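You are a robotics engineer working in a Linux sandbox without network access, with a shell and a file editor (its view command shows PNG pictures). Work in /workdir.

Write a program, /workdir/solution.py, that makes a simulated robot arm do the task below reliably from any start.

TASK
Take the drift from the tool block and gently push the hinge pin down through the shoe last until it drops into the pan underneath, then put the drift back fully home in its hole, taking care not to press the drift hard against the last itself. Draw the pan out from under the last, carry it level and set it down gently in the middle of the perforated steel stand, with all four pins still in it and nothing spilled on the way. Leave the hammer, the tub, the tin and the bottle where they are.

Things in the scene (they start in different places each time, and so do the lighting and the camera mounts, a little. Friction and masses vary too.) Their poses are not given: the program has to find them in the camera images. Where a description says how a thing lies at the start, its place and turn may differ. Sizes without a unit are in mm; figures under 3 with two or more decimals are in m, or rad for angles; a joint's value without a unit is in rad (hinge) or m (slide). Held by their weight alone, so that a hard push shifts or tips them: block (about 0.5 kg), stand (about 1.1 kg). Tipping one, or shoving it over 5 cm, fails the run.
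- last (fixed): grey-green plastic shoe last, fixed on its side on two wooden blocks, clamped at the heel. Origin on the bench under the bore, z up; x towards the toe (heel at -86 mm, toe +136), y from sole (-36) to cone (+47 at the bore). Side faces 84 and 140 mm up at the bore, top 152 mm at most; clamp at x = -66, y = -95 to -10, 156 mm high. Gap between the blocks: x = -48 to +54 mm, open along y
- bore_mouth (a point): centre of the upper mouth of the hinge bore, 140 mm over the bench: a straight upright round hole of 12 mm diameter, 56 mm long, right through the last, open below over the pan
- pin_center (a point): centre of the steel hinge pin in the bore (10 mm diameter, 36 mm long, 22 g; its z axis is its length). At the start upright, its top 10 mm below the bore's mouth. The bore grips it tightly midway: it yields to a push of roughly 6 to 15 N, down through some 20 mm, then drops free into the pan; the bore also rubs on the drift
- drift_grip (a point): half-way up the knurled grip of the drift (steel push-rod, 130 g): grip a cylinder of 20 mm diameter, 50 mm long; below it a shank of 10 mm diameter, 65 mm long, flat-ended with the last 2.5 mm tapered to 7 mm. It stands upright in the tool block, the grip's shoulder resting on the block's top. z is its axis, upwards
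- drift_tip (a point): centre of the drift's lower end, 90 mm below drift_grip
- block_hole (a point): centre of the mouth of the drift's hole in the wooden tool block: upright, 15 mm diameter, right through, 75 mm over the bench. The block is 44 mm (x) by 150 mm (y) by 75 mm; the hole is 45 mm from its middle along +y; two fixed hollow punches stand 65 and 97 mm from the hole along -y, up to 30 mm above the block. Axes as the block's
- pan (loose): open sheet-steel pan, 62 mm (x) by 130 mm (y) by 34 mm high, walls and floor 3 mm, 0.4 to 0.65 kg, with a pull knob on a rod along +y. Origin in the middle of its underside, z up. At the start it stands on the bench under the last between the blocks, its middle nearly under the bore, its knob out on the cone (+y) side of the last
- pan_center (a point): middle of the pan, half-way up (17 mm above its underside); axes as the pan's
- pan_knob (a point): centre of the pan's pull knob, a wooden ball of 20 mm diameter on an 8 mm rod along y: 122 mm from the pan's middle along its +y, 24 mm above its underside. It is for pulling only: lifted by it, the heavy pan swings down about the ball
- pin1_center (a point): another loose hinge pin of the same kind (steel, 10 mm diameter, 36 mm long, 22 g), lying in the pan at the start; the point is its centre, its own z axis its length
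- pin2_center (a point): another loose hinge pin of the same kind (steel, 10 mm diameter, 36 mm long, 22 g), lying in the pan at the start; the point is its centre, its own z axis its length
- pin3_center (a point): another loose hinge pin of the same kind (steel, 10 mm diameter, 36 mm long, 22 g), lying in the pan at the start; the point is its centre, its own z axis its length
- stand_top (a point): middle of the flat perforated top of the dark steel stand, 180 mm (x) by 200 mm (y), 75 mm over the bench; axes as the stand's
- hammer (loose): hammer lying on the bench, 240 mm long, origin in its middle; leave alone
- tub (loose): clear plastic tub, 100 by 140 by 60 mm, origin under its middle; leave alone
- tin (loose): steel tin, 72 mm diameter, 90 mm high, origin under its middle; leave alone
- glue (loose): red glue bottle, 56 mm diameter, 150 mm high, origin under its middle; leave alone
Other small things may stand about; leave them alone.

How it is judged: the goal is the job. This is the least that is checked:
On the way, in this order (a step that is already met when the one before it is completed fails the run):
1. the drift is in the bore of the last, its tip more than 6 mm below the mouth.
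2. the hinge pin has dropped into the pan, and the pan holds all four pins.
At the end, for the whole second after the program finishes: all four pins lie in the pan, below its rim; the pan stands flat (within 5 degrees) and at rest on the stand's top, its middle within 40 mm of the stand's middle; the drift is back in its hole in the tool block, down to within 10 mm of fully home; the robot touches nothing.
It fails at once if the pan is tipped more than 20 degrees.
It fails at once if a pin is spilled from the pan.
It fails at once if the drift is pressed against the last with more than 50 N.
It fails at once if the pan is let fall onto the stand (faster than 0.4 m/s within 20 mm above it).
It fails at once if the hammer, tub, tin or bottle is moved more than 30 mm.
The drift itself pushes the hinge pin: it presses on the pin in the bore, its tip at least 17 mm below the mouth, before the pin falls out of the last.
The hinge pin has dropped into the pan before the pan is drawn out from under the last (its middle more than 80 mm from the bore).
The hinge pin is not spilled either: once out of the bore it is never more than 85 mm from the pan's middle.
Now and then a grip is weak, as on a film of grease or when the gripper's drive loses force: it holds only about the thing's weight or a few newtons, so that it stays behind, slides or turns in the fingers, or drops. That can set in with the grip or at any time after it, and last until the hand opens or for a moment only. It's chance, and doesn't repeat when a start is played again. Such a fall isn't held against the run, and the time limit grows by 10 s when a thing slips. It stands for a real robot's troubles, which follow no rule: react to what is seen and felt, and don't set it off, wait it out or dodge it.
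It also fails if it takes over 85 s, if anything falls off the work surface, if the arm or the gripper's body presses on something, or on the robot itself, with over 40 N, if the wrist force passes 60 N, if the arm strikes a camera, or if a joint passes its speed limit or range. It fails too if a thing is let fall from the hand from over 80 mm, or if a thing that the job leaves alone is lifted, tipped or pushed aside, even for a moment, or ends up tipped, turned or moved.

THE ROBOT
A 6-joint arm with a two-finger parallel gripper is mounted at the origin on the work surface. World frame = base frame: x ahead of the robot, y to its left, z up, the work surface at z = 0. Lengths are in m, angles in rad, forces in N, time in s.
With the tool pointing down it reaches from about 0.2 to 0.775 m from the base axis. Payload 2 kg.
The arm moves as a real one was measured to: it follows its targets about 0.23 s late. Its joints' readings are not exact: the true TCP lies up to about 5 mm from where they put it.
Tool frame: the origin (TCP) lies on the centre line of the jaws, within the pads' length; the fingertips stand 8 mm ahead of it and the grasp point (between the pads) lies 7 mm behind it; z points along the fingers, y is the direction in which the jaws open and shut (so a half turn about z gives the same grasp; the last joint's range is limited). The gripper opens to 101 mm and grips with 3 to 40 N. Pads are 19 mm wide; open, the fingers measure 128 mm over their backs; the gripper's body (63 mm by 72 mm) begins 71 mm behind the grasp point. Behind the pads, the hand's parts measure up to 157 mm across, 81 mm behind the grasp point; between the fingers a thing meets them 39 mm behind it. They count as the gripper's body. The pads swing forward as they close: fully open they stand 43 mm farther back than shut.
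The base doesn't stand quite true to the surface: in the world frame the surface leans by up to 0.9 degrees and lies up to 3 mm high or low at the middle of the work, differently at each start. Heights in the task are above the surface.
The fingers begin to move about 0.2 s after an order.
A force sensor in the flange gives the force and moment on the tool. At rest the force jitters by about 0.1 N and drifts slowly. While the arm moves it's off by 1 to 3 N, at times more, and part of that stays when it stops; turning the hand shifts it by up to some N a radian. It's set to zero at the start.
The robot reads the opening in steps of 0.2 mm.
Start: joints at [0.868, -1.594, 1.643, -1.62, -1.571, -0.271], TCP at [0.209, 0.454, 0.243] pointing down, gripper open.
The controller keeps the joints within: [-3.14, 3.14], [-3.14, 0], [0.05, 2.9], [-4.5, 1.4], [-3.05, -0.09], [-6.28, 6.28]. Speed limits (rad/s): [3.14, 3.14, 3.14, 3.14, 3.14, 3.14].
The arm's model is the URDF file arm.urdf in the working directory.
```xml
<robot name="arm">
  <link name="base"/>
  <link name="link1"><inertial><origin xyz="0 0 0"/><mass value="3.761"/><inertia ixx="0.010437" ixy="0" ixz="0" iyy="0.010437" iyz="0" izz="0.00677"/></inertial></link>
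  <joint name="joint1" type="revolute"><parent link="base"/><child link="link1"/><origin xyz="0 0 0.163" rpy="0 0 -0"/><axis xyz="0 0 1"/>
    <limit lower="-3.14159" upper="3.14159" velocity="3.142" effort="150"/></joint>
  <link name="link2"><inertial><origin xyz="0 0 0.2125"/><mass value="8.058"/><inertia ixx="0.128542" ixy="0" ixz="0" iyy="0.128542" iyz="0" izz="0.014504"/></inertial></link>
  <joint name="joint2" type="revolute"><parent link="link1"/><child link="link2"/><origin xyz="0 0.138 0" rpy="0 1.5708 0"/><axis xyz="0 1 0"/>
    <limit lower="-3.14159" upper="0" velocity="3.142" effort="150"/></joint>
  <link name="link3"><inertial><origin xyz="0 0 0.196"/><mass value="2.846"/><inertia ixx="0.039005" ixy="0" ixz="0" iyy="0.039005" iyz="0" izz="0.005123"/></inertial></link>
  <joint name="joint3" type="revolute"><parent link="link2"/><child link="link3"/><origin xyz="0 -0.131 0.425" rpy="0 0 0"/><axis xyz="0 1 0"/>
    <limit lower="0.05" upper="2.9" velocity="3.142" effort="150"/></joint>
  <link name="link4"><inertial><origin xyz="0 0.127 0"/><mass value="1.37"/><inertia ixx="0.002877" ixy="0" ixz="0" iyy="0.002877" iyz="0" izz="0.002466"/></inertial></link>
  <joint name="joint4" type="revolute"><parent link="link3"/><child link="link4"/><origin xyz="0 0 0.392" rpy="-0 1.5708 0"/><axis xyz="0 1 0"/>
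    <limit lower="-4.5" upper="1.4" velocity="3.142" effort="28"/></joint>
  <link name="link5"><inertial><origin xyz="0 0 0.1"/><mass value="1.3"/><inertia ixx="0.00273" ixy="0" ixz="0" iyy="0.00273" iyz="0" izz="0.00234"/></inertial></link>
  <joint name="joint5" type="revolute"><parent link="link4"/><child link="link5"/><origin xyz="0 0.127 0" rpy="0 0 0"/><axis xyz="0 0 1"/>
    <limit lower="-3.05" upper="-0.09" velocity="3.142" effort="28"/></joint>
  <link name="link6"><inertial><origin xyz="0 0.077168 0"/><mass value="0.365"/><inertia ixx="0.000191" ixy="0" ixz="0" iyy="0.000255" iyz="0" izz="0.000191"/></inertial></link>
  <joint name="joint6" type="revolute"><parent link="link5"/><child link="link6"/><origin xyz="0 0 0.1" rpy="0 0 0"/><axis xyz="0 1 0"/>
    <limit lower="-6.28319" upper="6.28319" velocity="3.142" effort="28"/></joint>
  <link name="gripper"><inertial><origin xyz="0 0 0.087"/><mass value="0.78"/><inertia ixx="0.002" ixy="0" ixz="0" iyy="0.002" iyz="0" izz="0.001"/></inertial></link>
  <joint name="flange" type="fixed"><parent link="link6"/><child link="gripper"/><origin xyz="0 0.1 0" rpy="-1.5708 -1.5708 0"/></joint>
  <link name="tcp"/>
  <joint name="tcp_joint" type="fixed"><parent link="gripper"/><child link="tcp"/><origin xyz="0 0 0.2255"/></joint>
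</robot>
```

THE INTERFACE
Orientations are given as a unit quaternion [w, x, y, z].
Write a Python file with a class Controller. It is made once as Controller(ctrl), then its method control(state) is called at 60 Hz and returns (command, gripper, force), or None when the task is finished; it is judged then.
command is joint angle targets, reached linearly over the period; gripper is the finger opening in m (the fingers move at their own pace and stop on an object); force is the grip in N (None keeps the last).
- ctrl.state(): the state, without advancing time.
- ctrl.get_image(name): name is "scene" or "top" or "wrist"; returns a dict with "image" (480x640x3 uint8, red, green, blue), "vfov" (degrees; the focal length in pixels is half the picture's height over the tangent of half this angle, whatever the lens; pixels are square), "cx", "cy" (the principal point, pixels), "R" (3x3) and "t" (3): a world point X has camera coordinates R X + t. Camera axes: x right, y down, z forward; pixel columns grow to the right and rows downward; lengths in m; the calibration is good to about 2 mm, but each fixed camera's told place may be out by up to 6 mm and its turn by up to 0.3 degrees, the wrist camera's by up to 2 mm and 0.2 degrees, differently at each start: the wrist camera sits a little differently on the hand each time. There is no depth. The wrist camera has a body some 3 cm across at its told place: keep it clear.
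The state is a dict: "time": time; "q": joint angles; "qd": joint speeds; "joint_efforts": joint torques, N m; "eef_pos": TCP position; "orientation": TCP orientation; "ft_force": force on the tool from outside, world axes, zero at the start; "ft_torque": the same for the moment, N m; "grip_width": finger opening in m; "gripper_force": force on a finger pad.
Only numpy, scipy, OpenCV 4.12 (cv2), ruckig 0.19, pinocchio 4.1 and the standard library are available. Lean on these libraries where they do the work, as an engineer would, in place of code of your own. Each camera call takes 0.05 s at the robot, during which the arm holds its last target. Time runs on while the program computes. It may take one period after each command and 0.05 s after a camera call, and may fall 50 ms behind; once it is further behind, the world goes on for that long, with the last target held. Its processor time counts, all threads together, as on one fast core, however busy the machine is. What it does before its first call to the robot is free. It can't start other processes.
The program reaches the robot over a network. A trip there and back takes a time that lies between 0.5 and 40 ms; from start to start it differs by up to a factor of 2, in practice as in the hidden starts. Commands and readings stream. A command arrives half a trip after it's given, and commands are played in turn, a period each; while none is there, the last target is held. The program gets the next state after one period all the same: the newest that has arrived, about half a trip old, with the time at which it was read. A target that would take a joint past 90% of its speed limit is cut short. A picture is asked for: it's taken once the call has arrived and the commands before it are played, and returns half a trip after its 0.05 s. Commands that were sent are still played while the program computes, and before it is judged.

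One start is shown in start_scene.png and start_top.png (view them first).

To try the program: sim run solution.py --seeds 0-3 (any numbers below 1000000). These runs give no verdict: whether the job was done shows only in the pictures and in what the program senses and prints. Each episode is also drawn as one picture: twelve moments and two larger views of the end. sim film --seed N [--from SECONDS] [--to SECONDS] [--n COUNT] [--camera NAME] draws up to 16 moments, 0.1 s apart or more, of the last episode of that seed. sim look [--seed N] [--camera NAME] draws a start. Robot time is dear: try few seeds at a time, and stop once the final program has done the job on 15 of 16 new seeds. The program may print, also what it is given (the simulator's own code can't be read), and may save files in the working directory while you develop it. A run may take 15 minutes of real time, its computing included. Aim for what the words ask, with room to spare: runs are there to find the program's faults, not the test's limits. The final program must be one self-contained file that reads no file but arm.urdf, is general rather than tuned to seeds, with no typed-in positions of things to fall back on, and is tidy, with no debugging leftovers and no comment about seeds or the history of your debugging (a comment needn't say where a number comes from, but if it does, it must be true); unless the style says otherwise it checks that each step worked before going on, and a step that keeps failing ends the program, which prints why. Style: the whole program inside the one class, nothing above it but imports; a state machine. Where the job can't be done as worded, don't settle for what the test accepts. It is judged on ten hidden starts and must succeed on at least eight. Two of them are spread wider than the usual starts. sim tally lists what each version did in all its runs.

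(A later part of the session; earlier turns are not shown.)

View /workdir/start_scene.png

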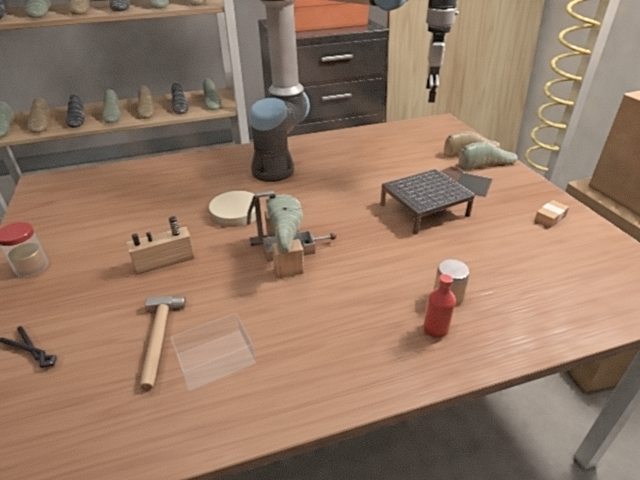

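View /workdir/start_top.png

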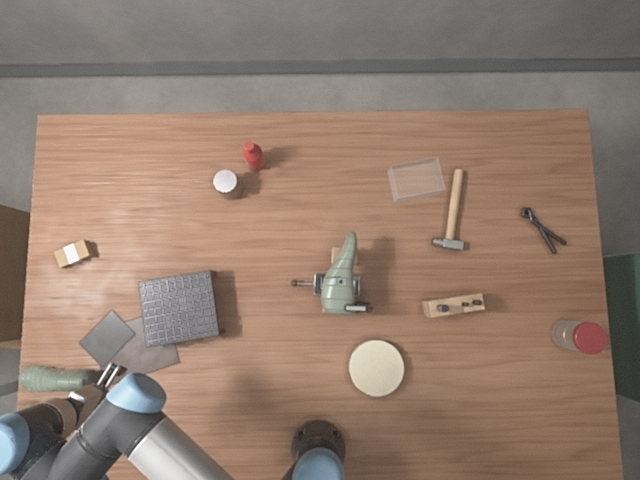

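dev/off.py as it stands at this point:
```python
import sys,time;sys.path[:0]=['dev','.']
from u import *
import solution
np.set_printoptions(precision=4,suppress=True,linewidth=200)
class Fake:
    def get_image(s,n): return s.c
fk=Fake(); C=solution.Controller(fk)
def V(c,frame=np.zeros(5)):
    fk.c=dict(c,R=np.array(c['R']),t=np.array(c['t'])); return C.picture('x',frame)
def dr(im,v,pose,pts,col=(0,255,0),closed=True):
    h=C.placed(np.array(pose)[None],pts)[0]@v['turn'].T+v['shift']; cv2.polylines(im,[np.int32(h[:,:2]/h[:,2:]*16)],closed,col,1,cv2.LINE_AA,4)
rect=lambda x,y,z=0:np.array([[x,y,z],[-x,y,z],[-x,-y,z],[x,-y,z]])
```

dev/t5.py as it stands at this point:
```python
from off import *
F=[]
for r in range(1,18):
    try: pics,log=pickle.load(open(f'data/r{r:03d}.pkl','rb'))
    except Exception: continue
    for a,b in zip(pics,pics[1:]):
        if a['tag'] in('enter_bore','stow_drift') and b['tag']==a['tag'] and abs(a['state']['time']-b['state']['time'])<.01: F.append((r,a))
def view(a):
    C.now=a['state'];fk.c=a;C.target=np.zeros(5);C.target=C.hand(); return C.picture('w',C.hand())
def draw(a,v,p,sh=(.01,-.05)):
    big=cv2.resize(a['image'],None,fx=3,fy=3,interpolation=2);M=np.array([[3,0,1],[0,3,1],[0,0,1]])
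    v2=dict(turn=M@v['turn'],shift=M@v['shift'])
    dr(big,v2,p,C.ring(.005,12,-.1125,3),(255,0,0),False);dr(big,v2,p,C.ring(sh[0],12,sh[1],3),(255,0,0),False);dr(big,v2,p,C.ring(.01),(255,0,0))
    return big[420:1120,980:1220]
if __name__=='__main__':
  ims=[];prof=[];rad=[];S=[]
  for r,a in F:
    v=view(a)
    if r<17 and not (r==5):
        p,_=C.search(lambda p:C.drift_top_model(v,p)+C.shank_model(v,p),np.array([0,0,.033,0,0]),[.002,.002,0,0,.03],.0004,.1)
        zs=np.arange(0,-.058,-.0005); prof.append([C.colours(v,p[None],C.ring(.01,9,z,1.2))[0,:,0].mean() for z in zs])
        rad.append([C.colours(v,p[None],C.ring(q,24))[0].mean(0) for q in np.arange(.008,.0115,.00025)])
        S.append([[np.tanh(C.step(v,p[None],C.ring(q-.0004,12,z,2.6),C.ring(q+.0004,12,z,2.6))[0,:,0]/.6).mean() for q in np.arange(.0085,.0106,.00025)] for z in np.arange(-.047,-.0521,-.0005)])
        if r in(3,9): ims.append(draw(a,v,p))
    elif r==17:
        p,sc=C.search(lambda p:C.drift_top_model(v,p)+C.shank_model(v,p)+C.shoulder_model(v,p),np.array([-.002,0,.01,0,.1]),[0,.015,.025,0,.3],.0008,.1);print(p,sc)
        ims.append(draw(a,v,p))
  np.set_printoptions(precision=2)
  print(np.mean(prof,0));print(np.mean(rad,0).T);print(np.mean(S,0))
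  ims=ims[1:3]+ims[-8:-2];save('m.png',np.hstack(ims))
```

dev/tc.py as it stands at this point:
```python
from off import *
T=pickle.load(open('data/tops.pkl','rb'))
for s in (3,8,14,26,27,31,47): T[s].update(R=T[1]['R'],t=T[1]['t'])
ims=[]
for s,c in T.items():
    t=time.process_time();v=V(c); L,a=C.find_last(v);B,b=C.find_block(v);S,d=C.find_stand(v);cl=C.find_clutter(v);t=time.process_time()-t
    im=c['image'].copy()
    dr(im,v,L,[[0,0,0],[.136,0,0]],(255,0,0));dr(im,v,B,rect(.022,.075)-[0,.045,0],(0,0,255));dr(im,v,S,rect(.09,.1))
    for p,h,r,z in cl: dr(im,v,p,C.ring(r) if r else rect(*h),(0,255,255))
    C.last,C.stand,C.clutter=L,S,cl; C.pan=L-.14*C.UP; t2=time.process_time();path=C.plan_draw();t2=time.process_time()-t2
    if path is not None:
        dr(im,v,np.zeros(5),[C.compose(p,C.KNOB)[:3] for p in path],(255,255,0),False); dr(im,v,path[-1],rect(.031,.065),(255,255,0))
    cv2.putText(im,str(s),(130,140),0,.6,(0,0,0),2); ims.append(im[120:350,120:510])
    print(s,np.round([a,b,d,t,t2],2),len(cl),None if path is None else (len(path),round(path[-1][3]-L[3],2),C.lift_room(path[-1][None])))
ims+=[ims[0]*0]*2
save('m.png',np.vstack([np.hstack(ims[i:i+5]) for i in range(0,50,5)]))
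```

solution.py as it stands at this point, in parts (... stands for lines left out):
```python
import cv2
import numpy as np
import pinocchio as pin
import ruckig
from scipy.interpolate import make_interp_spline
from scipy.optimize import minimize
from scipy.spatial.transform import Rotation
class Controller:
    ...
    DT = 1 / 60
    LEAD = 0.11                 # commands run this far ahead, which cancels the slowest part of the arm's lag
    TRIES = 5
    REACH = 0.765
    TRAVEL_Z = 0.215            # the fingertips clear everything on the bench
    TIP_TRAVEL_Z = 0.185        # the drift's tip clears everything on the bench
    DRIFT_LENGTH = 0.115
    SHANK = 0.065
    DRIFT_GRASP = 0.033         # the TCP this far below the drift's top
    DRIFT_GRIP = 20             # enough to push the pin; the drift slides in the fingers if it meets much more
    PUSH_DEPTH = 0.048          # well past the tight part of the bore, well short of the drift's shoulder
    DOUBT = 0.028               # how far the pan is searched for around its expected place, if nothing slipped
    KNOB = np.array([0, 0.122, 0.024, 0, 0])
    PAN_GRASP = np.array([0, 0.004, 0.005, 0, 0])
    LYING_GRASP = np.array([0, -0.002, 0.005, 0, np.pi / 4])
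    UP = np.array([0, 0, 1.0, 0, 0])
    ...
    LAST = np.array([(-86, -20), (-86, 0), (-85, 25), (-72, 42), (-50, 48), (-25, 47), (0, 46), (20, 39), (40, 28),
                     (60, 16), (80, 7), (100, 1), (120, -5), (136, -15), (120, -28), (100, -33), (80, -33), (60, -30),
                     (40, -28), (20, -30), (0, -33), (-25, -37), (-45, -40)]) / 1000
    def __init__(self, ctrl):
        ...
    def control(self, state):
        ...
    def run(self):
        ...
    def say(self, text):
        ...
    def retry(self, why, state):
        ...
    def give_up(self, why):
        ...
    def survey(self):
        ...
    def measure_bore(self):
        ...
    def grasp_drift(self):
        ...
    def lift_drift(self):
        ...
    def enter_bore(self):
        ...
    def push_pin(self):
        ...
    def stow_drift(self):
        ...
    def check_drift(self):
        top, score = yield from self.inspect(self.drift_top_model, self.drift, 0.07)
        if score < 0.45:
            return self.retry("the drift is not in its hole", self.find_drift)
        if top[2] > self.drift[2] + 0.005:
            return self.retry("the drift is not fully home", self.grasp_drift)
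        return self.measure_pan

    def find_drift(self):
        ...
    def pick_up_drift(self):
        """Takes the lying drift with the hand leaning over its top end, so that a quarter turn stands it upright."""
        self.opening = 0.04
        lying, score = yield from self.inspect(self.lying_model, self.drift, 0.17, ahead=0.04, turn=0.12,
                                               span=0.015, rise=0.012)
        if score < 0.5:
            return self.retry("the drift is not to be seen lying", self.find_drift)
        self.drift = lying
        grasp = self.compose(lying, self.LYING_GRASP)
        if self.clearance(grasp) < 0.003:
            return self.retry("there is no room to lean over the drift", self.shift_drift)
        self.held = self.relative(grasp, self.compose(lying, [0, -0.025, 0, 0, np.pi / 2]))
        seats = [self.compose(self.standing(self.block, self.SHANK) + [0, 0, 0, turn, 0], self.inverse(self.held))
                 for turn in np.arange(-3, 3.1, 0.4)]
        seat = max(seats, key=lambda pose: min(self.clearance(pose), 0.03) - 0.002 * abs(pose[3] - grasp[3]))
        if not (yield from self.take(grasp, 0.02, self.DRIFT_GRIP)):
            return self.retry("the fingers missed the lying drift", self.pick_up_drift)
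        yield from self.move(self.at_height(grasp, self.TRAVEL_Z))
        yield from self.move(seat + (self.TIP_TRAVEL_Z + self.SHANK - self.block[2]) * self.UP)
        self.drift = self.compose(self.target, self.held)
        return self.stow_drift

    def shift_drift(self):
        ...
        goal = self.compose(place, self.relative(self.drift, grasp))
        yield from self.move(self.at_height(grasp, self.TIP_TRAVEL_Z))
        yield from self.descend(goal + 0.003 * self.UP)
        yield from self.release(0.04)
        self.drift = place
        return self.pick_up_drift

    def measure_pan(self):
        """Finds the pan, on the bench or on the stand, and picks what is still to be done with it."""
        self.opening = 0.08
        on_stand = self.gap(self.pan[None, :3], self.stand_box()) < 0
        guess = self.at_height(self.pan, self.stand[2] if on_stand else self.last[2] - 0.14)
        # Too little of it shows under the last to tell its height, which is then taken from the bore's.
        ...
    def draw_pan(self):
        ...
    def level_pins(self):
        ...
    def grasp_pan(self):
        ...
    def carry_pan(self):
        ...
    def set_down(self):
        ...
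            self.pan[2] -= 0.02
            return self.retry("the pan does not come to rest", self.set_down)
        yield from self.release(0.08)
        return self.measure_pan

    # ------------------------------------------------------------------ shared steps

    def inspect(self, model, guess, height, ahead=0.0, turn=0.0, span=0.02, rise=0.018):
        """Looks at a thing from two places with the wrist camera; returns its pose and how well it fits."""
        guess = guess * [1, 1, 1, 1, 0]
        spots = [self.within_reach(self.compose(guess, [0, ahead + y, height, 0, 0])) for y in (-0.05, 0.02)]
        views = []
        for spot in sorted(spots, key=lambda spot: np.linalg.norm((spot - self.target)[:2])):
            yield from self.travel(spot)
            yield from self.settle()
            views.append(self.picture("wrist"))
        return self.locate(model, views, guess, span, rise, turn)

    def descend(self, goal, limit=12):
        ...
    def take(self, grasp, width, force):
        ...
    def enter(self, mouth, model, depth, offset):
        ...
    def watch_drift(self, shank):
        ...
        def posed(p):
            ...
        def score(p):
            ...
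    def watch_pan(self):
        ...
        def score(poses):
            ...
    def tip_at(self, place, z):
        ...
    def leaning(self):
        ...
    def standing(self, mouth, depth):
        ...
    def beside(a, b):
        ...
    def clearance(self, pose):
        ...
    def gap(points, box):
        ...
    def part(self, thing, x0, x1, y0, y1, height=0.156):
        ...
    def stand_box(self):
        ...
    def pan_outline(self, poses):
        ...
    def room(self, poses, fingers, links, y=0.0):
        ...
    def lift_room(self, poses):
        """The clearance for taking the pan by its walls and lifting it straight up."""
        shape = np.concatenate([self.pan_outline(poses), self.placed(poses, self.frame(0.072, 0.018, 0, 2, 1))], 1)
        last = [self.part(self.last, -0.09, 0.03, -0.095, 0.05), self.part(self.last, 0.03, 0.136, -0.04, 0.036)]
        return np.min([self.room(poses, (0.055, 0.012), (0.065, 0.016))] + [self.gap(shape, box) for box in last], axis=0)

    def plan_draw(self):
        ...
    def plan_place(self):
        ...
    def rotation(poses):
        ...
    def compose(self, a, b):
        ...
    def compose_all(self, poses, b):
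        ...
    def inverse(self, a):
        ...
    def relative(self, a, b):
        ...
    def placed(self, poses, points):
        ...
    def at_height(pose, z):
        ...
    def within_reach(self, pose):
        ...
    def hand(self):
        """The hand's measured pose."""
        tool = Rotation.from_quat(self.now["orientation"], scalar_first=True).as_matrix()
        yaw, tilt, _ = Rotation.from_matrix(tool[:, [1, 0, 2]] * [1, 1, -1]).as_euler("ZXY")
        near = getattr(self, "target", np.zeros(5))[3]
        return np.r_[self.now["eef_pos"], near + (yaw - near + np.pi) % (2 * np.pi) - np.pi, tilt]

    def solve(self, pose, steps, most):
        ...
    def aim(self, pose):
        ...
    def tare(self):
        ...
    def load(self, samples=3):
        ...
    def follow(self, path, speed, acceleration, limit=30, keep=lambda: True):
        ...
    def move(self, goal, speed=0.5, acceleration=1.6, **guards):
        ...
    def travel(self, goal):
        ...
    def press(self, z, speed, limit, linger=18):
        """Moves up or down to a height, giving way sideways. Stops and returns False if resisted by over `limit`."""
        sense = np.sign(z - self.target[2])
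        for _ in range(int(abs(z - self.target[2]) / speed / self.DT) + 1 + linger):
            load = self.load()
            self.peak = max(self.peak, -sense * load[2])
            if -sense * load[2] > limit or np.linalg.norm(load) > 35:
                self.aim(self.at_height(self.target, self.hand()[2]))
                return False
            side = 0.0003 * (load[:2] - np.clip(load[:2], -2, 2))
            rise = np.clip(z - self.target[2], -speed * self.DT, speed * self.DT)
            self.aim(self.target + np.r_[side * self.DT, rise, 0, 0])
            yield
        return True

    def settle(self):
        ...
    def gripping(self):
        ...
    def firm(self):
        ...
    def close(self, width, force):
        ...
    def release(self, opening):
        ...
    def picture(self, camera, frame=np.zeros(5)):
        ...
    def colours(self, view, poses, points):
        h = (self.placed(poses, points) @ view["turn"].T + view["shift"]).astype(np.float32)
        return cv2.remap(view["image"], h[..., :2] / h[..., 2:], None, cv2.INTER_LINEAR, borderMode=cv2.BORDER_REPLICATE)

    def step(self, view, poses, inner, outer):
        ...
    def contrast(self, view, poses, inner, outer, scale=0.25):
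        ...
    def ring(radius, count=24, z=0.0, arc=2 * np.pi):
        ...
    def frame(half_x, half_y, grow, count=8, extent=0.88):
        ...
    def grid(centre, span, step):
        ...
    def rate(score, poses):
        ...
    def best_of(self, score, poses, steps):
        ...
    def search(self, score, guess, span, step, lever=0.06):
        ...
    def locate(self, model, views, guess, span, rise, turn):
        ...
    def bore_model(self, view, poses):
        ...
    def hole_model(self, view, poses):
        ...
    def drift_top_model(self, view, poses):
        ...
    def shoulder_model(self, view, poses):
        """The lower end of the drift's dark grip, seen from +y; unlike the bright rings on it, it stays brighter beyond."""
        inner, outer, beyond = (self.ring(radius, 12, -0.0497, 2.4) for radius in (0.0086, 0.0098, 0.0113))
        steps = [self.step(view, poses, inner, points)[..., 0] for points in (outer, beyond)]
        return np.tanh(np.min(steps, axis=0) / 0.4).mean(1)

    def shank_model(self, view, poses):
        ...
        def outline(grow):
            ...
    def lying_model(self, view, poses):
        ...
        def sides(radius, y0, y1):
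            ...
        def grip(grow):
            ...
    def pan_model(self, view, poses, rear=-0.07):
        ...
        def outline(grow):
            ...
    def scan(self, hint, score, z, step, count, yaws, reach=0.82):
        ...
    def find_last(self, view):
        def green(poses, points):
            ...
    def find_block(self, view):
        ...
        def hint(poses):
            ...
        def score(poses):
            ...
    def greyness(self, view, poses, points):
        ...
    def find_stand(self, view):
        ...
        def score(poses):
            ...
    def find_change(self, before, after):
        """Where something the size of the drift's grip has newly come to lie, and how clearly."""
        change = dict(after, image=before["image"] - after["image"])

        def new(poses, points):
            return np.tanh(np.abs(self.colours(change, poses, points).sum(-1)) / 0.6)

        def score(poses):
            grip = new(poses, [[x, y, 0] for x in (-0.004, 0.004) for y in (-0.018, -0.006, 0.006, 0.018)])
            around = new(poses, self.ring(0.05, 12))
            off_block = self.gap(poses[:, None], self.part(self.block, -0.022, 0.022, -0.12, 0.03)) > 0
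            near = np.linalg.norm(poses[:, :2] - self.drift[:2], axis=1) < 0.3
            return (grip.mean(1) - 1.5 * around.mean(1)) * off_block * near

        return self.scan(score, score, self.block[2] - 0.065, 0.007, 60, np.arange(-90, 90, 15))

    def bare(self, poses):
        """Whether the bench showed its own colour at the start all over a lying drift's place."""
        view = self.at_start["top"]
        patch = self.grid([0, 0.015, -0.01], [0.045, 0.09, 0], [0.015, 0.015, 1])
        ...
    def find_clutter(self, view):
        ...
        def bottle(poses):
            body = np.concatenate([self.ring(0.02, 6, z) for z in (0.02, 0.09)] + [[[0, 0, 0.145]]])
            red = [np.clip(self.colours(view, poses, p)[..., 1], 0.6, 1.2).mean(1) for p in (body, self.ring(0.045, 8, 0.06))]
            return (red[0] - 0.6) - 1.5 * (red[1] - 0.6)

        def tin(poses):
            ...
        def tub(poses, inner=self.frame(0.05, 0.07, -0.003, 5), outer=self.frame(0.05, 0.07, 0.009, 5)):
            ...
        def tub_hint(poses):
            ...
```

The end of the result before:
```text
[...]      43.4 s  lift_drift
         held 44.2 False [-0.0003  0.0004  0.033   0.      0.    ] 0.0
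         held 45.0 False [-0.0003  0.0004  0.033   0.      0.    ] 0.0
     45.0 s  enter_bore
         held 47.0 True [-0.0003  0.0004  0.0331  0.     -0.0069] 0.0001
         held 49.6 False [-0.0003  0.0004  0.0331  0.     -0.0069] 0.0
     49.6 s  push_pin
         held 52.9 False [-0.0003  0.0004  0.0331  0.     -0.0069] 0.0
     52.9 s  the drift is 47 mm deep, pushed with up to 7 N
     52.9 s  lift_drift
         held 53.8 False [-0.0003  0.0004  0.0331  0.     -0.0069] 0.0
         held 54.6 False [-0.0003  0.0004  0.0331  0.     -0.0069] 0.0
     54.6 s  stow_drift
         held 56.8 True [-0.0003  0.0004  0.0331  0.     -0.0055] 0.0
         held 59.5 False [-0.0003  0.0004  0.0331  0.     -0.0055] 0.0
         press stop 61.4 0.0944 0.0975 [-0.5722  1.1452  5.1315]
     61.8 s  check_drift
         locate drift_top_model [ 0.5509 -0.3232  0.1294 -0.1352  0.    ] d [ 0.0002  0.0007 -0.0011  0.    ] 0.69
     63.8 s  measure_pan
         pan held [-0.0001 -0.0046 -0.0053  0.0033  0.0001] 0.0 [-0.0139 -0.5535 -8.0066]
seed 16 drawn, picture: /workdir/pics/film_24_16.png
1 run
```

```bash
cd /workdir; python3 - <<'E'
s=open('solution.py').read()
def rep(a,b):
    global s
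    assert s.count(a)==1,(s.count(a),a)
    s=s.replace(a,b)
def between(a,b,new):
    global s
    i=s.index(a);j=s.index(b,i); s=s[:i]+new+s[j:]
between('    def inspect','        views = []','''    def inspect(self, model, guess, height, ahead=0.0, turn=0.0, span=0.02, rise=0.018):
        """Finds a thing with the wrist camera, from two places if its height is in doubt by `rise`. Returns its pose
        and how well it fits."""
        guess = guess * [1, 1, 1, 1, 0]
        offsets = (-0.05, 0.02) if rise else (0.02,)
        spots = [self.within_reach(self.compose(guess, [0, ahead + y, height, 0, 0])) for y in offsets]
''')
rep("ahead=0.04, turn=0.12,\n                                               span=0.015, rise=0.012)","turn=0.12, span=0.015, rise=0)")
rep("self.scan(score, score, self.block[2] - 0.065, 0.007, 60, np.arange(-90, 90, 15))","self.scan(score, score, bench + 0.01, 0.007, 60, np.arange(-90, 90, 15))")
rep('''        change = dict(after, image''','''        bench = (self.block[2] - 0.075 + self.last[2] - 0.14) / 2
        change = dict(after, image''')
open('solution.py','w').write(s)
E
cat > dev/t6.py <<'E'
from off import *
import re
# single view of the pan under the last against the later two-view height
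for r in range(1,20):
    try: pics,log=pickle.load(open(f'data/r{r:03d}.pkl','rb'))
    except Exception: continue
    M=[c for c in pics if c['tag']=='measure_pan']
    if len(M)<2: continue
    C.now=M[1]['state'];C.target=np.zeros(5);h=C.hand();y=.105 if r>3 else .09
    g=C.compose(h,np.array([0,-y,-(.18 if r>0 else .2),0,0]));g[4]=0
    a,sa=C.locate(C.pan_model,[V(M[1])],g,.028,0,.25);b,sb=C.locate(C.pan_model,[V(M[0]),V(M[1])],g,.028,0,.25)
    print(r,round(sa,2),round(sb,2),(C.compose(a,C.KNOB)-C.compose(b,C.KNOB))[[0,1,3]],C.relative(g,a)[[0,1,3]])
T=pickle.load(open('data/tops.pkl','rb'))
for s in (3,8,14,26,27,31,47): T[s].update(R=T[1]['R'],t=T[1]['t'])
scan=C.scan;res=[]
for s,c in T.items():
    v=V(c);row=[]
    for f in (C.find_last,C.find_block,C.find_stand):
        C.scan=scan;p,a=f(v);far=lambda q:(np.linalg.norm(q[:,:2]-p[:2],axis=1)>.04)
        C.scan=lambda h,sc,*k:scan(lambda q:h(q)*far(q),lambda q:sc(q)*far(q),*k); row+= [a-f(v)[1]]
    res.append(row)
print('margins',np.sort(res,0)[:4].T)
C.last=np.array([.55,0,.14,0,0]);C.clutter=[];C.pan=np.array([.55,.005,0,0,0])
for G in (.16,.18,.19,.2,.21):
    o=[]
    for dx in (-.06,0,.06):
        C.stand=np.array([.55+dx,G+.1,.075,0,0]);p=C.plan_draw();o.append(None if p is None else (len(p),round(float(p[-1][3]),2),round(float(C.lift_room(p[-1][None])[0]),3),round(float(C.room(np.array(p),(.028,.012),(.04,.015),.122).min()),3)))
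    print(G,o)
E
OMP_NUM_THREADS=1 python3 dev/t6.py
```

```text
1 0.55 0.53 [ 0.0001 -0.0001 -0.0025] [-0.0036 -0.0181  0.0226]
2 0.49 0.47 [0.0002 0.0001 0.0015] [ 0.0009 -0.0216  0.0373]
3 0.51 0.48 [ 0.0004  0.0001 -0.0089] [-0.0025 -0.0156  0.0298]
4 0.57 0.54 [ 0.0003  0.0001 -0.0031] [0.0073 0.0032 0.0665]
5 0.49 0.47 [ 0.0001  0.0001 -0.0004] [ 0.0005 -0.0067  0.0335]
6 0.62 0.56 [-0.      0.0001  0.0005] [ 0.0033  0.0091 -0.0086]
7 0.57 0.54 [0.0001 0.     0.0013] [-0.0041 -0.0014  0.0124]
8 0.58 0.54 [ 0.0001  0.0001 -0.0002] [ 0.0042 -0.0017  0.0553]
9 0.56 0.53 [-0.      0.0001  0.0018] [0.0053 0.0042 0.0609]
11 0.56 0.52 [0.0005 0.     0.0012] [-0.0012  0.0105  0.1076]
12 0.55 0.52 [ 0.0004 -0.0002 -0.0083] [0.0002 0.001  0.0297]
13 0.56 0.54 [ 0.0001  0.0002 -0.0033] [-0.0017 -0.0022  0.1398]
14 0.6 0.53 [ 0.0006 -0.0001  0.0042] [-0.0028  0.0101  0.0528]
15 0.55 0.51 [ 0.0004  0.     -0.0027] [-0.0045  0.0059 -0.0319]
16 0.57 0.54 [ 0.0001 -0.0003 -0.0009] [-0.0061  0.0115 -0.0108]
18 0.61 0.55 [ 0.0001  0.0002 -0.0023] [-0.001   0.0105  0.0605]
19 0.43 0.44 [ 0.0003 -0.0001  0.0038] [ 0.0033 -0.0114  0.1337]
margins [[0.2833 0.3024 0.3081 0.3245]
 [0.2218 0.2232 0.2466 0.2581]
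 [0.3301 0.3373 0.3546 0.3665]]
0.16 [None, None, None]
0.18 [(42, 1.54, 0.019, 0.006), (42, 1.54, 0.019, 0.006), (33, 1.21, 0.012, 0.005)]
0.19 [(28, -1.01, 0.014, 0.007), (33, 1.21, 0.012, 0.004), (29, 1.03, 0.014, 0.007)]
0.2 [(39, 1.38, 0.021, 0.013), (39, 1.38, 0.021, 0.013), (30, 1.05, 0.018, 0.016)]
0.21 [(26, -0.87, 0.027, 0.016), (44, 1.54, 0.026, 0.02), (28, 0.91, 0.025, 0.016)]
```

```bash
cd /workdir; sed -n 1,520p solution.py; awk 'length>120{print FILENAME": "FNR": "length}' solution.py; wc -l solution.py
```

```text
import cv2
import numpy as np
import pinocchio as pin
import ruckig
from scipy.interpolate import make_interp_spline
from scipy.optimize import minimize
from scipy.spatial.transform import Rotation


class Controller:
    """Pushes the hinge pin out of the last, puts the drift back and sets the pan on the stand.

    A state machine: each state is a generator that yields once per control period and returns the next state.

    A pose is (x, y, z, yaw, tilt): a turn about z, then one about the turned x. The hand's pose is that of the TCP,
    with x along the jaws' travel, y towards the wrist camera and z up along the fingers. The drift's origin is the
    middle of its top face, the last's the bore's mouth, the block's the hole's mouth, the stand's the middle of its top.
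    """

    DT = 1 / 60
    LEAD = 0.11                 # commands run this far ahead, which cancels the slowest part of the arm's lag
    TRIES = 5
    REACH = 0.765
    TRAVEL_Z = 0.215            # the fingertips clear everything on the bench
    TIP_TRAVEL_Z = 0.185        # the drift's tip clears everything on the bench
    DRIFT_LENGTH = 0.115
    SHANK = 0.065
    DRIFT_GRASP = 0.033         # the TCP this far below the drift's top
    DRIFT_GRIP = 20             # enough to push the pin; the drift slides in the fingers if it meets much more
    PUSH_DEPTH = 0.048          # well past the tight part of the bore, well short of the drift's shoulder
    DOUBT = 0.028               # how far the pan is searched for around its expected place, if nothing slipped
    KNOB = np.array([0, 0.122, 0.024, 0, 0])
    PAN_GRASP = np.array([0, 0.004, 0.005, 0, 0])
    LYING_GRASP = np.array([0, -0.002, 0.005, 0, np.pi / 4])
    UP = np.array([0, 0, 1.0, 0, 0])
    # The last's outline as seen from above, clockwise, 28 mm below the bore's mouth.
    LAST = np.array([(-86, -20), (-86, 0), (-85, 25), (-72, 42), (-50, 48), (-25, 47), (0, 46), (20, 39), (40, 28),
                     (60, 16), (80, 7), (100, 1), (120, -5), (136, -15), (120, -28), (100, -33), (80, -33), (60, -30),
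                     (40, -28), (20, -30), (0, -33), (-25, -37), (-45, -40)]) / 1000

    def __init__(self, ctrl):
        self.ctrl = ctrl
        cv2.setNumThreads(1)
        self.model = pin.buildModelFromUrdf("arm.urdf")
        self.data = self.model.createData()
        self.tcp = self.model.getFrameId("tcp")
        self.opening, self.grip = 0.1, 20.0
        self.forces = []
        self.failures = {}
        self.doubt = self.DOUBT
        self.pin_out = self.searched = self.drawn = self.levelled = False
        self.machine = self.run()

    def control(self, state):
        self.now = state
        self.forces = self.forces[-11:] + [np.array(state["ft_force"])]
        if not next(self.machine, False):
            return None
        return self.q, self.opening, self.grip

    def run(self):
        self.q = np.array(self.now["q"])
        self.target = self.hand()
        state = self.survey
        while state:
            self.say(state.__name__)
            steps = state()
            try:
                while True:
                    next(steps)
                    yield True
            except StopIteration as end:
                state = end.value

    def say(self, text):
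        print(f"{self.now['time']:5.1f} s  {text}")

    def retry(self, why, state):
        """Goes on with `state` after a failed check, or ends the program if that check keeps failing."""
        self.failures[why] = self.failures.get(why, 0) + 1
        if self.failures[why] >= self.TRIES:
            return self.give_up(why)
        self.say(why)
        return state

    def give_up(self, why):
        self.say(f"giving up: {why}")

    # ------------------------------------------------------------------ states

    def survey(self):
        """Finds everything roughly in the top camera."""
        yield
        self.at_start = {camera: self.picture(camera) for camera in ("top", "scene")}
        view = self.at_start["top"]
        (self.last, a), (self.block, b), (self.stand, c) = (
            self.find_last(view), self.find_block(view), self.find_stand(view))
        if a < 0.4 or b < 1.2 or c < 2.0:
            return self.retry("the last, the block or the stand is not to be seen", self.survey)
        self.clutter = self.find_clutter(view)
        self.drift = self.standing(self.block, self.SHANK)
        self.pan = self.last - 0.14 * self.UP
        return self.measure_bore

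    def measure_bore(self):
        bore, score = yield from self.inspect(self.bore_model, self.last, 0.08)
        if score < 0.45:
            return self.retry("the bore is not to be seen", self.measure_bore)
        # The top camera's error, as found at the bore, is taken out of all else it saw.
        for pose in [self.block, self.stand, self.drift, self.pan] + [box[0] for box in self.clutter]:
            pose += bore - self.last
        self.last = bore
        return self.grasp_drift

    def grasp_drift(self):
        """Takes the drift where it stands, in the block or in the bore."""
        self.opening = 0.05
        in_bore = self.beside(self.drift, self.last)
        top, score = yield from self.inspect(self.drift_top_model, self.drift, 0.07, span=0.035 if in_bore else 0.02,
                                             rise=0.04 if in_bore else 0.018)
        if score < 0.45:
            return self.retry("the drift is not to be seen standing", self.find_drift)
        _, y, z = self.relative(self.last, top)[:3]
        if not in_bore:
            self.block[:3] = top[:3] - [0, 0, self.DRIFT_LENGTH - self.SHANK]
        elif z > self.DRIFT_LENGTH - 0.025:
            top[4] = -np.arctan2(y, z)      # with little of it in the bore it leans
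        else:
            top[:2] = self.last[:2]
        self.drift = top
        if not (yield from self.take(self.compose(top, -self.DRIFT_GRASP * self.UP), 0.02, self.DRIFT_GRIP)):
            return self.retry("the fingers missed the drift", self.grasp_drift)
        # Its height in the hand is known from the two views, unless it has sunk in the bore since.
        view = self.picture("wrist", self.hand())
        span = [0.003, 0, 0.024, 0, 0] if in_bore else [0.004, 0.004, 0, 0, 0]
        self.held, _ = self.search(lambda p: self.drift_top_model(view, p), self.DRIFT_GRASP * self.UP, span, 0.0005)
        return self.lift_drift

    def lift_drift(self):
        """Draws the drift out of the block or the bore, and checks on the way that it comes along."""
        start = self.target[2]
        self.tare()
        yield from self.press(start + 0.018, 0.04, 30)
        slip = yield from self.watch_drift(shank=False)
        if slip > 0.003 or not self.firm():
            yield from self.press(start, 0.03, 8)
            yield from self.release(0.05)
            return self.retry("the drift did not come up firmly", self.grasp_drift)
        yield from self.move(self.target + 0.045 * self.UP, 0.15, limit=30)
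        if (yield from self.watch_drift(shank=False)) == np.inf:
            return self.retry("the drift has dropped", self.find_drift)
        if not self.firm() and not self.beside(self.drift, self.last):
            return self.retry("the grip on the drift is weak", self.stow_drift)
        return self.stow_drift if self.pin_out else self.enter_bore

    def enter_bore(self):
        if (yield from self.enter(self.last, self.bore_model, 0.007, np.zeros(5))):
            return self.push_pin
        if not self.gripping():
            return self.retry("the drift has dropped", self.find_drift)
        return self.retry("the drift did not enter the bore", self.enter_bore)

    def push_pin(self):
        """Pushes until the camera shows the drift deep enough, which also follows one that slides in the fingers."""
        slipped = False
        for _ in range(self.TRIES):
            goal = max(self.tip_at(self.last, self.last[2] - self.PUSH_DEPTH)[2], self.last[2] + 0.016)
            free = yield from self.press(goal, 0.014, 28)
            slip = yield from self.watch_drift(shank=False)
            slipped |= slip > 0.003 or not self.firm()
            depth = self.last[2] - self.drift[2] + self.DRIFT_LENGTH
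            if slip == np.inf or not free or depth > self.PUSH_DEPTH - 0.004:
                break
        self.say(f"the drift is {1000 * depth:.0f} mm deep, pushed with up to {self.peak:.0f} N")
        self.pin_out = slip < np.inf and depth > self.PUSH_DEPTH - 0.008
        if self.pin_out and self.peak < 2.5 and "the drift met no pin" not in self.failures:
            self.pin_out = False
            return self.retry("the drift met no pin", self.lift_drift)
        if slipped:
            yield from self.release(0.05)
            return self.retry("the drift slid in the fingers", self.grasp_drift)
        return self.lift_drift if self.pin_out else self.retry("the pin did not yield", self.lift_drift)

    def stow_drift(self):
        """Puts the drift in its hole, down to the shoulder. After a miss it tries to each side in turn."""
        misses = self.failures.get("the drift did not enter its hole", 0)
        x, y = [(0, 0), (0, 1), (0, -1), (1, 0), (-1, 0)][misses]
        if not (yield from self.enter(self.block, self.hole_model, 0.008, 0.0045 * np.array([x, y, 0, 0, 0]))):
            if not self.gripping():
                return self.retry("the drift has dropped", self.find_drift)
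            return self.retry("the drift did not enter its hole", self.stow_drift)
        home = self.tip_at(self.block, self.block[2] - self.SHANK)[2]
        lowest = self.block[2] + 0.011
        if (yield from self.press(max(home + 0.005, lowest), 0.05, 10, linger=0)):
            yield from self.press(max(home - 0.003, lowest), 0.009, 4)
        yield from self.release(0.05)
        self.drift = self.standing(self.block, self.SHANK)
        return self.check_drift if self.pin_out else self.grasp_drift

    def check_drift(self):
        top, score = yield from self.inspect(self.drift_top_model, self.drift, 0.07)
        if score < 0.45:
            return self.retry("the drift is not in its hole", self.find_drift)
        if top[2] > self.drift[2] + 0.005:
            return self.retry("the drift is not fully home", self.grasp_drift)
        return self.measure_pan

    def find_drift(self):
        """Looks for a dropped drift: on the bench, by what has changed in the fixed cameras, or else in a hole."""
        self.opening = 0.08
        yield from self.move(self.at_height(self.target, 0.3))
        if self.searched:       # the arm may have been hiding it
            yield from self.move(self.at_height(np.r_[self.stand[:3], self.target[3:]], 0.3))
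        self.searched = True
        yield from self.settle()
        spot, change = max((self.find_change(self.at_start[name], self.picture(name)) for name in self.at_start),
                           key=lambda found: found[1])
        if change > 0.3:
            spot[3] = self.last[3]
            yield from self.travel(self.within_reach(self.compose(spot, [0, 0.02, 0.25, 0, 0])))
            yield from self.settle()
            view = self.picture("wrist")
            poses = self.grid(spot, [0.024, 0.024, 0, np.pi, 0], [0.003, 0.003, 1, 0.06, 1])
            spot, score = self.best_of(lambda p: self.lying_model(view, p), poses, [0.002, 0.002, 0, 0.04, 0])
            if score > 0.55:
                self.drift = spot
                return self.pick_up_drift
        if np.linalg.norm((self.drift - self.last)[:2]) < np.linalg.norm((self.drift - self.block)[:2]):
            self.drift = self.standing(self.last, 0.04 if self.pin_out else 0.025)
            return self.grasp_drift
        self.drift = self.standing(self.block, self.SHANK)
        return self.check_drift if self.pin_out else self.grasp_drift

    def pick_up_drift(self):
        """Takes the lying drift with the hand leaning over its top end, so that a quarter turn stands it upright."""
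        self.opening = 0.04
        lying, score = yield from self.inspect(self.lying_model, self.drift, 0.17, turn=0.12, span=0.015, rise=0)
        if score < 0.5:
            return self.retry("the drift is not to be seen lying", self.find_drift)
        self.drift = lying
        grasp = self.compose(lying, self.LYING_GRASP)
        if self.clearance(grasp) < 0.003:
            return self.retry("there is no room to lean over the drift", self.shift_drift)
        self.held = self.relative(grasp, self.compose(lying, [0, -0.025, 0, 0, np.pi / 2]))
        seats = [self.compose(self.standing(self.block, self.SHANK) + [0, 0, 0, turn, 0], self.inverse(self.held))
                 for turn in np.arange(-3, 3.1, 0.4)]
        seat = max(seats, key=lambda pose: min(self.clearance(pose), 0.03) - 0.002 * abs(pose[3] - grasp[3]))
        if not (yield from self.take(grasp, 0.02, self.DRIFT_GRIP)):
            return self.retry("the fingers missed the lying drift", self.pick_up_drift)
        yield from self.move(self.at_height(grasp, self.TRAVEL_Z))
        yield from self.move(seat + (self.TIP_TRAVEL_Z + self.SHANK - self.block[2]) * self.UP)
        self.drift = self.compose(self.target, self.held)
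        return self.stow_drift

    def shift_drift(self):
        """Moves the lying drift to the nearest bare patch of bench with room to lean over it."""
        grasps = [self.compose(self.drift, [0, y, 0.002, 0, tilt]) for tilt in (0, -0.3) for y in (0.005, 0.018)]
        grasp = max(grasps, key=lambda pose: min(self.clearance(pose), 0.005))
        places = self.grid(self.drift, [0.2, 0.2, 0, 3, 0], [0.025, 0.025, 1, 0.75, 1])
        places = places[self.bare(places) & (np.abs(places[:, 3] - self.last[3]) < np.pi)]
        places = places[np.argsort(np.linalg.norm((places - self.drift) * [1, 1, 1, 0.05, 1], axis=1))]
        place = next((p for p in places[:200] if self.clearance(self.compose(p, self.LYING_GRASP)) > 0.015), None)
        if place is None or self.clearance(grasp) < -0.012:
            return self.give_up("the drift lies where the hand cannot take it")
        if not (yield from self.take(grasp, 0.02, self.DRIFT_GRIP)):
            return self.retry("the fingers missed the lying drift", self.pick_up_drift)
        goal = self.compose(place, self.relative(self.drift, grasp))
        yield from self.move(self.at_height(grasp, self.TIP_TRAVEL_Z))
        yield from self.descend(goal + 0.003 * self.UP)
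        yield from self.release(0.04)
        self.drift = place
        return self.pick_up_drift

    def measure_pan(self):
        """Finds the pan, on the bench or on the stand, and picks what is still to be done with it."""
        self.opening = 0.08
        on_stand = self.gap(self.pan[None, :3], self.stand_box()) < 0
        guess = self.at_height(self.pan, self.stand[2] if on_stand else self.last[2] - 0.14)
        # Too little of it shows under the last to tell its height, which is then taken from the bore's.
        pan, score = yield from self.inspect(self.pan_model, guess, 0.18, ahead=0.085, turn=min(9 * self.doubt, 0.5),
                                             span=self.doubt, rise=0.015 * self.drawn)
        if score < 0.33:
            self.doubt = min(self.doubt + 0.025, 0.08)
            return self.retry("the pan is not to be seen", self.measure_pan)
        self.doubt = self.DOUBT
        self.pan = pan
        if not on_stand and self.lift_room(pan[None])[0] < 0.002:
            return self.retry("the pan is not yet clear", self.draw_pan) if self.drawn else self.draw_pan
        if not self.levelled:
            return self.level_pins
        if not on_stand:
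            return self.grasp_pan
        off = np.linalg.norm((pan - self.stand)[:2])
        if off > 0.02:
            return self.retry("the pan is not in the middle of the stand", self.grasp_pan)
        self.say(f"done: the pan stands {1000 * off:.0f} mm from the middle of the stand")
        return None

    def draw_pan(self):
        path = self.plan_draw()
        if path is None:
            return self.give_up("there is no room to draw the pan out")
        knobs = [self.compose(pose, self.KNOB) - 0.004 * self.UP for pose in path]
        self.opening = 0.04
        if not (yield from self.take(knobs[0], 0.02, 25)):
            return self.retry("the fingers missed the knob", self.measure_pan)
        yield from self.follow(knobs[1:], 0.1, 0.3, limit=25, keep=self.gripping)
        yield from self.settle()
        self.pan, self.drawn = self.compose(self.hand(), -self.KNOB), True
        lost = not self.gripping()
        yield from self.release(0.034)
        yield from self.move(self.target + 0.06 * self.UP)
        if lost:
            self.pan, self.doubt = self.compose(self.pan, [0, -0.02, 0, 0, 0]), 0.05
            return self.retry("the knob slipped from the fingers", self.measure_pan)
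        return self.measure_pan

    def level_pins(self):
        """The hinge pin can land on its end and stand above the rim: the shut fingers sweep it over, passing above
        the pins that lie."""
        self.opening = 0.0
        start, end = (self.compose(self.pan, [0, y, 0.035, 0, 0]) for y in (-0.032, 0.022))
        swept = (yield from self.descend(start, 8)) and (yield from self.move(end, 0.06, limit=8))
        yield from self.move(self.target + 0.022 * self.UP)
        if not swept:
            self.opening = 0.08
            return self.retry("the fingers met something in the pan", self.measure_pan)
        self.levelled = True
        return self.grasp_pan

    def grasp_pan(self):
        """Takes the pan by its long walls, lifts it a little and checks that it hangs level."""
        grasp = self.compose(self.pan, self.PAN_GRASP)
        self.opening = 0.08
        if not (yield from self.take(grasp, 0.062, 40)):
            return self.retry("the fingers missed the pan", self.measure_pan)
        view = self.picture("wrist", self.hand())
        self.held, _ = self.search(lambda p: self.pan_model(view, p, 0), self.relative(self.hand(), self.pan),
                                   [0.003, 0.003, 0, 0.04, 0], 0.0006)
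        yield from self.move(grasp + 0.012 * self.UP, 0.04, limit=25)
        slip = yield from self.watch_pan()
        self.weight = -self.load(12)[2]
        if slip > 0.003 or self.weight < 2.5 or not self.firm():
            yield from self.press(grasp[2], 0.02, 5)
            yield from self.release(0.08)
            return self.retry("the pan did not come up firmly", self.measure_pan)
        return self.carry_pan

    def carry_pan(self):
        """Lifts the pan to just above the stand's height and, if it still hangs firmly, takes it over the stand."""
        start, place = self.target, self.plan_place()
        over = self.compose(place, self.inverse(self.held)) + 0.022 * self.UP
        yield from self.move(self.at_height(start, over[2]), 0.2, 0.7, limit=12, keep=self.gripping)
        slip = yield from self.watch_pan()
        if slip < np.inf and (slip > 0.003 or not self.firm()) and over[2] > start[2] + 0.05:
            yield from self.move(start + 0.02 * self.UP, 0.2, 0.7, limit=12)
            return self.retry("the pan slides in the fingers", self.set_down)
        arrived = yield from self.move(over, 0.3, 0.7, limit=12, keep=self.gripping)
        self.pan = self.compose(self.hand(), self.held) * [1, 1, 1, 1, 0]
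        if (yield from self.watch_pan()) == np.inf:
            self.doubt = 0.06
            yield from self.move(self.target + 0.04 * self.UP)
            return self.retry("the pan has dropped", self.measure_pan)
        if not arrived:
            return self.retry("the pan struck something", self.carry_pan)
        self.pan = place
        return self.set_down

    def set_down(self):
        """Levels the pan and lowers it until its weight is taken off the hand."""
        rest = self.compose(self.pan, self.inverse(self.held))
        yield from self.move(rest + 0.011 * self.UP, 0.04, limit=10)
        yield from self.settle()
        self.tare()
        if (yield from self.press(rest[2] - 0.02, 0.009, self.weight + 1)) and self.gripping():
            self.pan[2] -= 0.02
            return self.retry("the pan does not come to rest", self.set_down)
        yield from self.release(0.08)
        return self.measure_pan

    # ------------------------------------------------------------------ shared steps

    def inspect(self, model, guess, height, ahead=0.0, turn=0.0, span=0.02, rise=0.018):
        """Finds a thing with the wrist camera, from two places if its height is in doubt by `rise`. Returns its pose
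        and how well it fits."""
        guess = guess * [1, 1, 1, 1, 0]
        offsets = (-0.05, 0.02) if rise else (0.02,)
        spots = [self.within_reach(self.compose(guess, [0, ahead + y, height, 0, 0])) for y in offsets]
        views = []
        for spot in sorted(spots, key=lambda spot: np.linalg.norm((spot - self.target)[:2])):
            yield from self.travel(spot)
            yield from self.settle()
            views.append(self.picture("wrist"))
        return self.locate(model, views, guess, span, rise, turn)

    def descend(self, goal, limit=12):
        """Comes straight down to a pose, slowly at the end; False if something is in the way."""
        yield from self.move(self.at_height(goal, self.target[2]))
        if self.target[2] > goal[2] + 0.05:
            yield from self.move(goal + 0.035 * self.UP, limit=20)
        yield from self.release(self.opening)
        arrived = yield from self.move(goal, 0.08, limit=limit)
        yield from self.settle()
        return arrived

    def take(self, grasp, width, force):
        """Comes down on a thing and grips it; False, with the fingers open again, if that did not work."""
        opening = self.opening
        if not (yield from self.descend(grasp)):
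            return False
        self.tare()
        if not (yield from self.close(width, force)):
            yield from self.release(opening)
            return False
        return True

    def enter(self, mouth, model, depth, offset):
        """Brings the drift's tip over a hole, aims it by the wrist camera and feels it in to the given depth."""
        if not self.beside(self.drift, mouth):
            over = self.tip_at(mouth, self.TIP_TRAVEL_Z)
            yield from self.move(self.at_height(self.target, max(self.target[2], over[2])), keep=self.gripping)
            yield from self.move(over, limit=15, keep=self.gripping)
        yield from self.move(self.tip_at(mouth, mouth[2] + (0.015 if self.leaning() else 0.045)), limit=15,
                             keep=self.gripping)
        if not self.leaning():
            if (yield from self.watch_drift(shank=True)) == np.inf:
                return False
            view = self.picture("wrist")
            seen, score = self.search(lambda p: model(view, p), mouth, [0.006, 0.006, 0, 0, 0], 0.0007)
            if score > 0.45:
                mouth[:2], offset = seen[:2], 0.3 * offset
        aim = self.compose(np.r_[mouth[:3], self.target[3], 0], offset)
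        unsure = not self.leaning() and self.held[2] < self.DRIFT_GRASP - 0.015
        yield from self.move(self.tip_at(aim, mouth[2] + 0.005 + 0.012 * unsure), 0.08, limit=10, keep=self.gripping)
        if not self.gripping():
            return False
        yield from self.settle()
        self.tare()
        free = yield from self.press(self.tip_at(aim, mouth[2] - depth)[2], 0.009, 8)
        if (yield from self.watch_drift(shank=False)) == np.inf:
            return False
        above = self.drift[2] - self.DRIFT_LENGTH - mouth[2]
        if above < -0.004:
            return True
        if unsure and not free:     # it rests beside the mouth, which tells how far along the line of sight it is
            self.held = self.held + self.sight * above / -self.sight[2]
        yield from self.move(self.target + 0.012 * self.UP, 0.1)
        return False

    def watch_drift(self, shank):
        """Updates how the drift sits in the hand and where it is. Returns how far it has slid: infinite if it is gone.

        Its swing in the fingers shows only when its shank is in view; in a hand that leans far it cannot be followed.
        """
        yield from self.settle()
        self.drift = self.compose(self.hand(), self.held)
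        if not self.gripping():
            return np.inf
        if self.leaning():
            return 0.0
        view = self.picture("wrist", self.hand())
        before = self.held
        along = np.r_[self.rotation(before)[:, 2], 0, 0]
        poses = before + np.outer(np.arange(-0.025, 0.055, 0.0007) - before[2], along)
        top, _ = self.best_of(lambda p: self.drift_top_model(view, p), poses, [0, 0.0005, 0, 0, 0])
        slid = np.linalg.norm(top - before) > 0.002

        # That fixes the line of sight to its top. How far along it lies is in question only if it has slid.
        self.sight = np.r_[top[:3] - view["eye"], 0, 0] / np.linalg.norm(top[:3] - view["eye"])
        models = [self.drift_top_model, self.shoulder_model] + [self.shank_model] * shank

        def posed(p):
            return top + p * [1, 0, 0, 0, 1] + p[:, 1:2] * self.sight

        def score(p):
            return sum(model(view, posed(p)) for model in models) - np.abs(p[:, 1]) - 0.3 * np.abs(p[:, 4])

        if slid or shank:
            best, _ = self.search(score, np.zeros(5), [0.0003 * shank, 0.02 * slid, 0, 0, 0.3 * shank], 0.0007, 0.12)
            self.held = posed(best[None])[0]
            self.drift = self.compose(self.hand(), self.held)
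        return np.linalg.norm((self.held - before)[:3])

    def watch_pan(self):
        """Updates how the pan hangs in the hand. Returns how far it has slid or swung there: infinite if it is gone."""
        yield from self.settle()
        if not self.gripping():
            return np.inf
        view = self.picture("wrist", self.hand())
        pads = 0.022 * self.UP
        before = self.compose(self.held, pads)

        def score(poses):
            return self.pan_model(view, self.compose_all(poses, -pads), 0)

        after, fit = self.search(score, before - 0.01 * self.UP, [0, 0, 0.014, 0, 0.3], 0.001)
        # In one view a slide and a swing can nearly cancel, so a new pose has to fit clearly better.
        if fit < score(before[None])[0] + 0.12:
            return 0.0
        self.held = self.compose(after, -pads)
        return max(abs(after[2] - before[2]), 0.04 * abs(after[4] - before[4]))

    def tip_at(self, place, z):
        """The hand's pose that holds the drift upright with its tip over a place at a height."""
        top = np.r_[place[:2], z + self.DRIFT_LENGTH, self.target[3], 0]
        return self.compose(top, self.inverse(self.held))

    def leaning(self):
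        """Whether the drift is held slantwise, as it is after being picked up from the bench."""
        return abs(self.held[4]) > 0.6

    def standing(self, mouth, depth):
        """The drift's pose with its tip at a depth in a hole."""
        return np.r_[mouth[:2], mouth[2] + self.DRIFT_LENGTH - depth, self.last[3], 0]

    @staticmethod
    def beside(a, b):
        return np.linalg.norm((a - b)[:2]) < 0.04

    # ------------------------------------------------------------------ planning
solution.py: 17: 121
solution.py: 571: 122
solution.py: 761: 121
solution.py: 835: 124
solution.py: 958: 126
978 solution.py
```

```bash
cd /workdir; python3 - <<'E'
s=open('solution.py').read()
def rep(a,b):
    global s
    assert s.count(a)==1,(s.count(a),a)
    s=s.replace(a,b)
rep('''        """Moves up or down to a height, giving way sideways. Stops and returns False if resisted by over `limit`."""''','''        """Moves a held thing up or down to a height, giving way sideways, and feels on for `linger` periods while the
        arm catches up. Stops and returns False if resisted by over `limit` or if the thing is lost."""''')
rep("or np.linalg.norm(load) > 35:","or np.linalg.norm(load) > 35 or not self.gripping():")
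rep("self.weight + 1)) and self.gripping():","self.weight + 1)):")
rep("        if score < 0.33:","        if score < 0.3:")
rep('''    with x along the jaws' travel, y towards the wrist camera and z up along the fingers. The drift's origin is the
    middle of its top face, the last's the bore's mouth, the block's the hole's mouth, the stand's the middle of its top.
''','''    with x along the jaws' travel, y towards the wrist camera and z up along the fingers. The origins of the things:
    the middle of the drift's top face (of its grip while it lies), the mouth of the last's bore, the mouth of the
    block's hole, the middle of the pan's underside and the middle of the stand's top.
''')
rep('''        self.opening, self.grip = 0.1, 20.0
        self.forces = []
        self.failures = {}
''','''        self.q = self.now = None                    # joint targets; the newest state
        self.target = np.zeros(5)                   # the hand's commanded pose
        self.opening, self.grip = 0.1, 20.0
        self.forces, self.zero, self.peak = [], np.zeros(3), 0.0
        self.last = self.block = self.stand = self.drift = self.pan = None
        self.clutter, self.at_start = [], {}
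        self.held = self.sight = None               # the held thing's pose in the hand; the line of sight to it
        self.width = self.weight = 0.0              # of the held thing
        self.failures = {}
''')
rep('''        near = getattr(self, "target", np.zeros(5))[3]
''','''        near = self.target[3]
''')
rep('''        (self.last, a), (self.block, b), (self.stand, c) = (
            self.find_last(view), self.find_block(view), self.find_stand(view))
        if a < 0.4 or b < 1.2 or c < 2.0:
''','''        self.last, last_fit = self.find_last(view)
        self.block, block_fit = self.find_block(view)
        self.stand, stand_fit = self.find_stand(view)
        if last_fit < 0.4 or block_fit < 1.2 or stand_fit < 2.0:
''')
rep('''        return np.min([self.room(poses, (0.055, 0.012), (0.065, 0.016))] + [self.gap(shape, box) for box in last], axis=0)''','''        loose = self.room(poses, (0.055, 0.012), (0.065, 0.016))
        return np.min([loose] + [self.gap(shape, box) for box in last], axis=0)''')
rep('''        return cv2.remap(view["image"], h[..., :2] / h[..., 2:], None, cv2.INTER_LINEAR, borderMode=cv2.BORDER_REPLICATE)''','''        pixels = h[..., :2] / h[..., 2:]
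        return cv2.remap(view["image"], pixels, None, cv2.INTER_LINEAR, borderMode=cv2.BORDER_REPLICATE)''')
rep('''"""The lower end of the drift's dark grip, seen from +y; unlike the bright rings on it, it stays brighter beyond."""''','''"""The lower end of the drift's dark grip, seen from +y. Unlike at the grip's rings, it stays bright beyond."""''')
rep('''            red = [np.clip(self.colours(view, poses, p)[..., 1], 0.6, 1.2).mean(1) for p in (body, self.ring(0.045, 8, 0.06))]
            return (red[0] - 0.6) - 1.5 * (red[1] - 0.6)
''','''            inside, around = (np.clip(self.colours(view, poses, points)[..., 1] - 0.6, 0, 0.6).mean(1)
                              for points in (body, self.ring(0.045, 8, 0.06)))
            return inside - 1.5 * around
''')
open('solution.py','w').write(s)
E
awk 'length>120{print FNR": "length}' solution.py; sim run solution.py --seeds 100-103 > v1.txt; cat > dev/sum.sh <<'E'
grep -E "^seed .*: |peaks| s  .* .* |Error|Trace" $1 | sed 's/  peaks.*limit)://'
E
bash dev/sum.sh v1.txt; tail -6 v1.txt
```

```text
seed 100: ran (55.76 s, 0.63 s of it while the program computed)
 {'wrist_N': 10.34, 'joint_speed': 0.4}
     17.7 s  the drift is 48 mm deep, pushed with up to 7 N
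     54.3 s  done: the pan stands 0 mm from the middle of the stand
seed 101: ran (56.62 s, 0.82 s of it while the program computed)
 {'wrist_N': 10.38, 'joint_speed': 0.42}
     17.7 s  the drift is 47 mm deep, pushed with up to 8 N
     55.1 s  done: the pan stands 1 mm from the middle of the stand
seed 102: ran (55.01 s, 0.67 s of it while the program computed)
 {'wrist_N': 8.64, 'joint_speed': 0.45}
     17.9 s  the drift is 48 mm deep, pushed with up to 7 N
     53.6 s  done: the pan stands 0 mm from the middle of the stand
seed 103: ran (54.71 s, 0.57 s of it while the program computed)
 {'wrist_N': 10.12, 'joint_speed': 0.5}
     18.0 s  the drift is 48 mm deep, pushed with up to 7 N
     53.3 s  done: the pan stands 0 mm from the middle of the stand
seed 100 drawn, picture: /workdir/pics/film_28_100.png
seed 101 drawn, picture: /workdir/pics/film_28_101.png
seed 102 drawn, picture: /workdir/pics/film_28_102.png
seed 103 drawn, picture: /workdir/pics/film_28_103.png
     53.3 s  done: the pan stands 0 mm from the middle of the stand
seed 100 drawn, picture: /workdir/pics/film_28_100.png
seed 101 drawn, picture: /workdir/pics/film_28_101.png
seed 102 drawn, picture: /workdir/pics/film_28_102.png
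seed 103 drawn, picture: /workdir/pics/film_28_103.png
4 run
```

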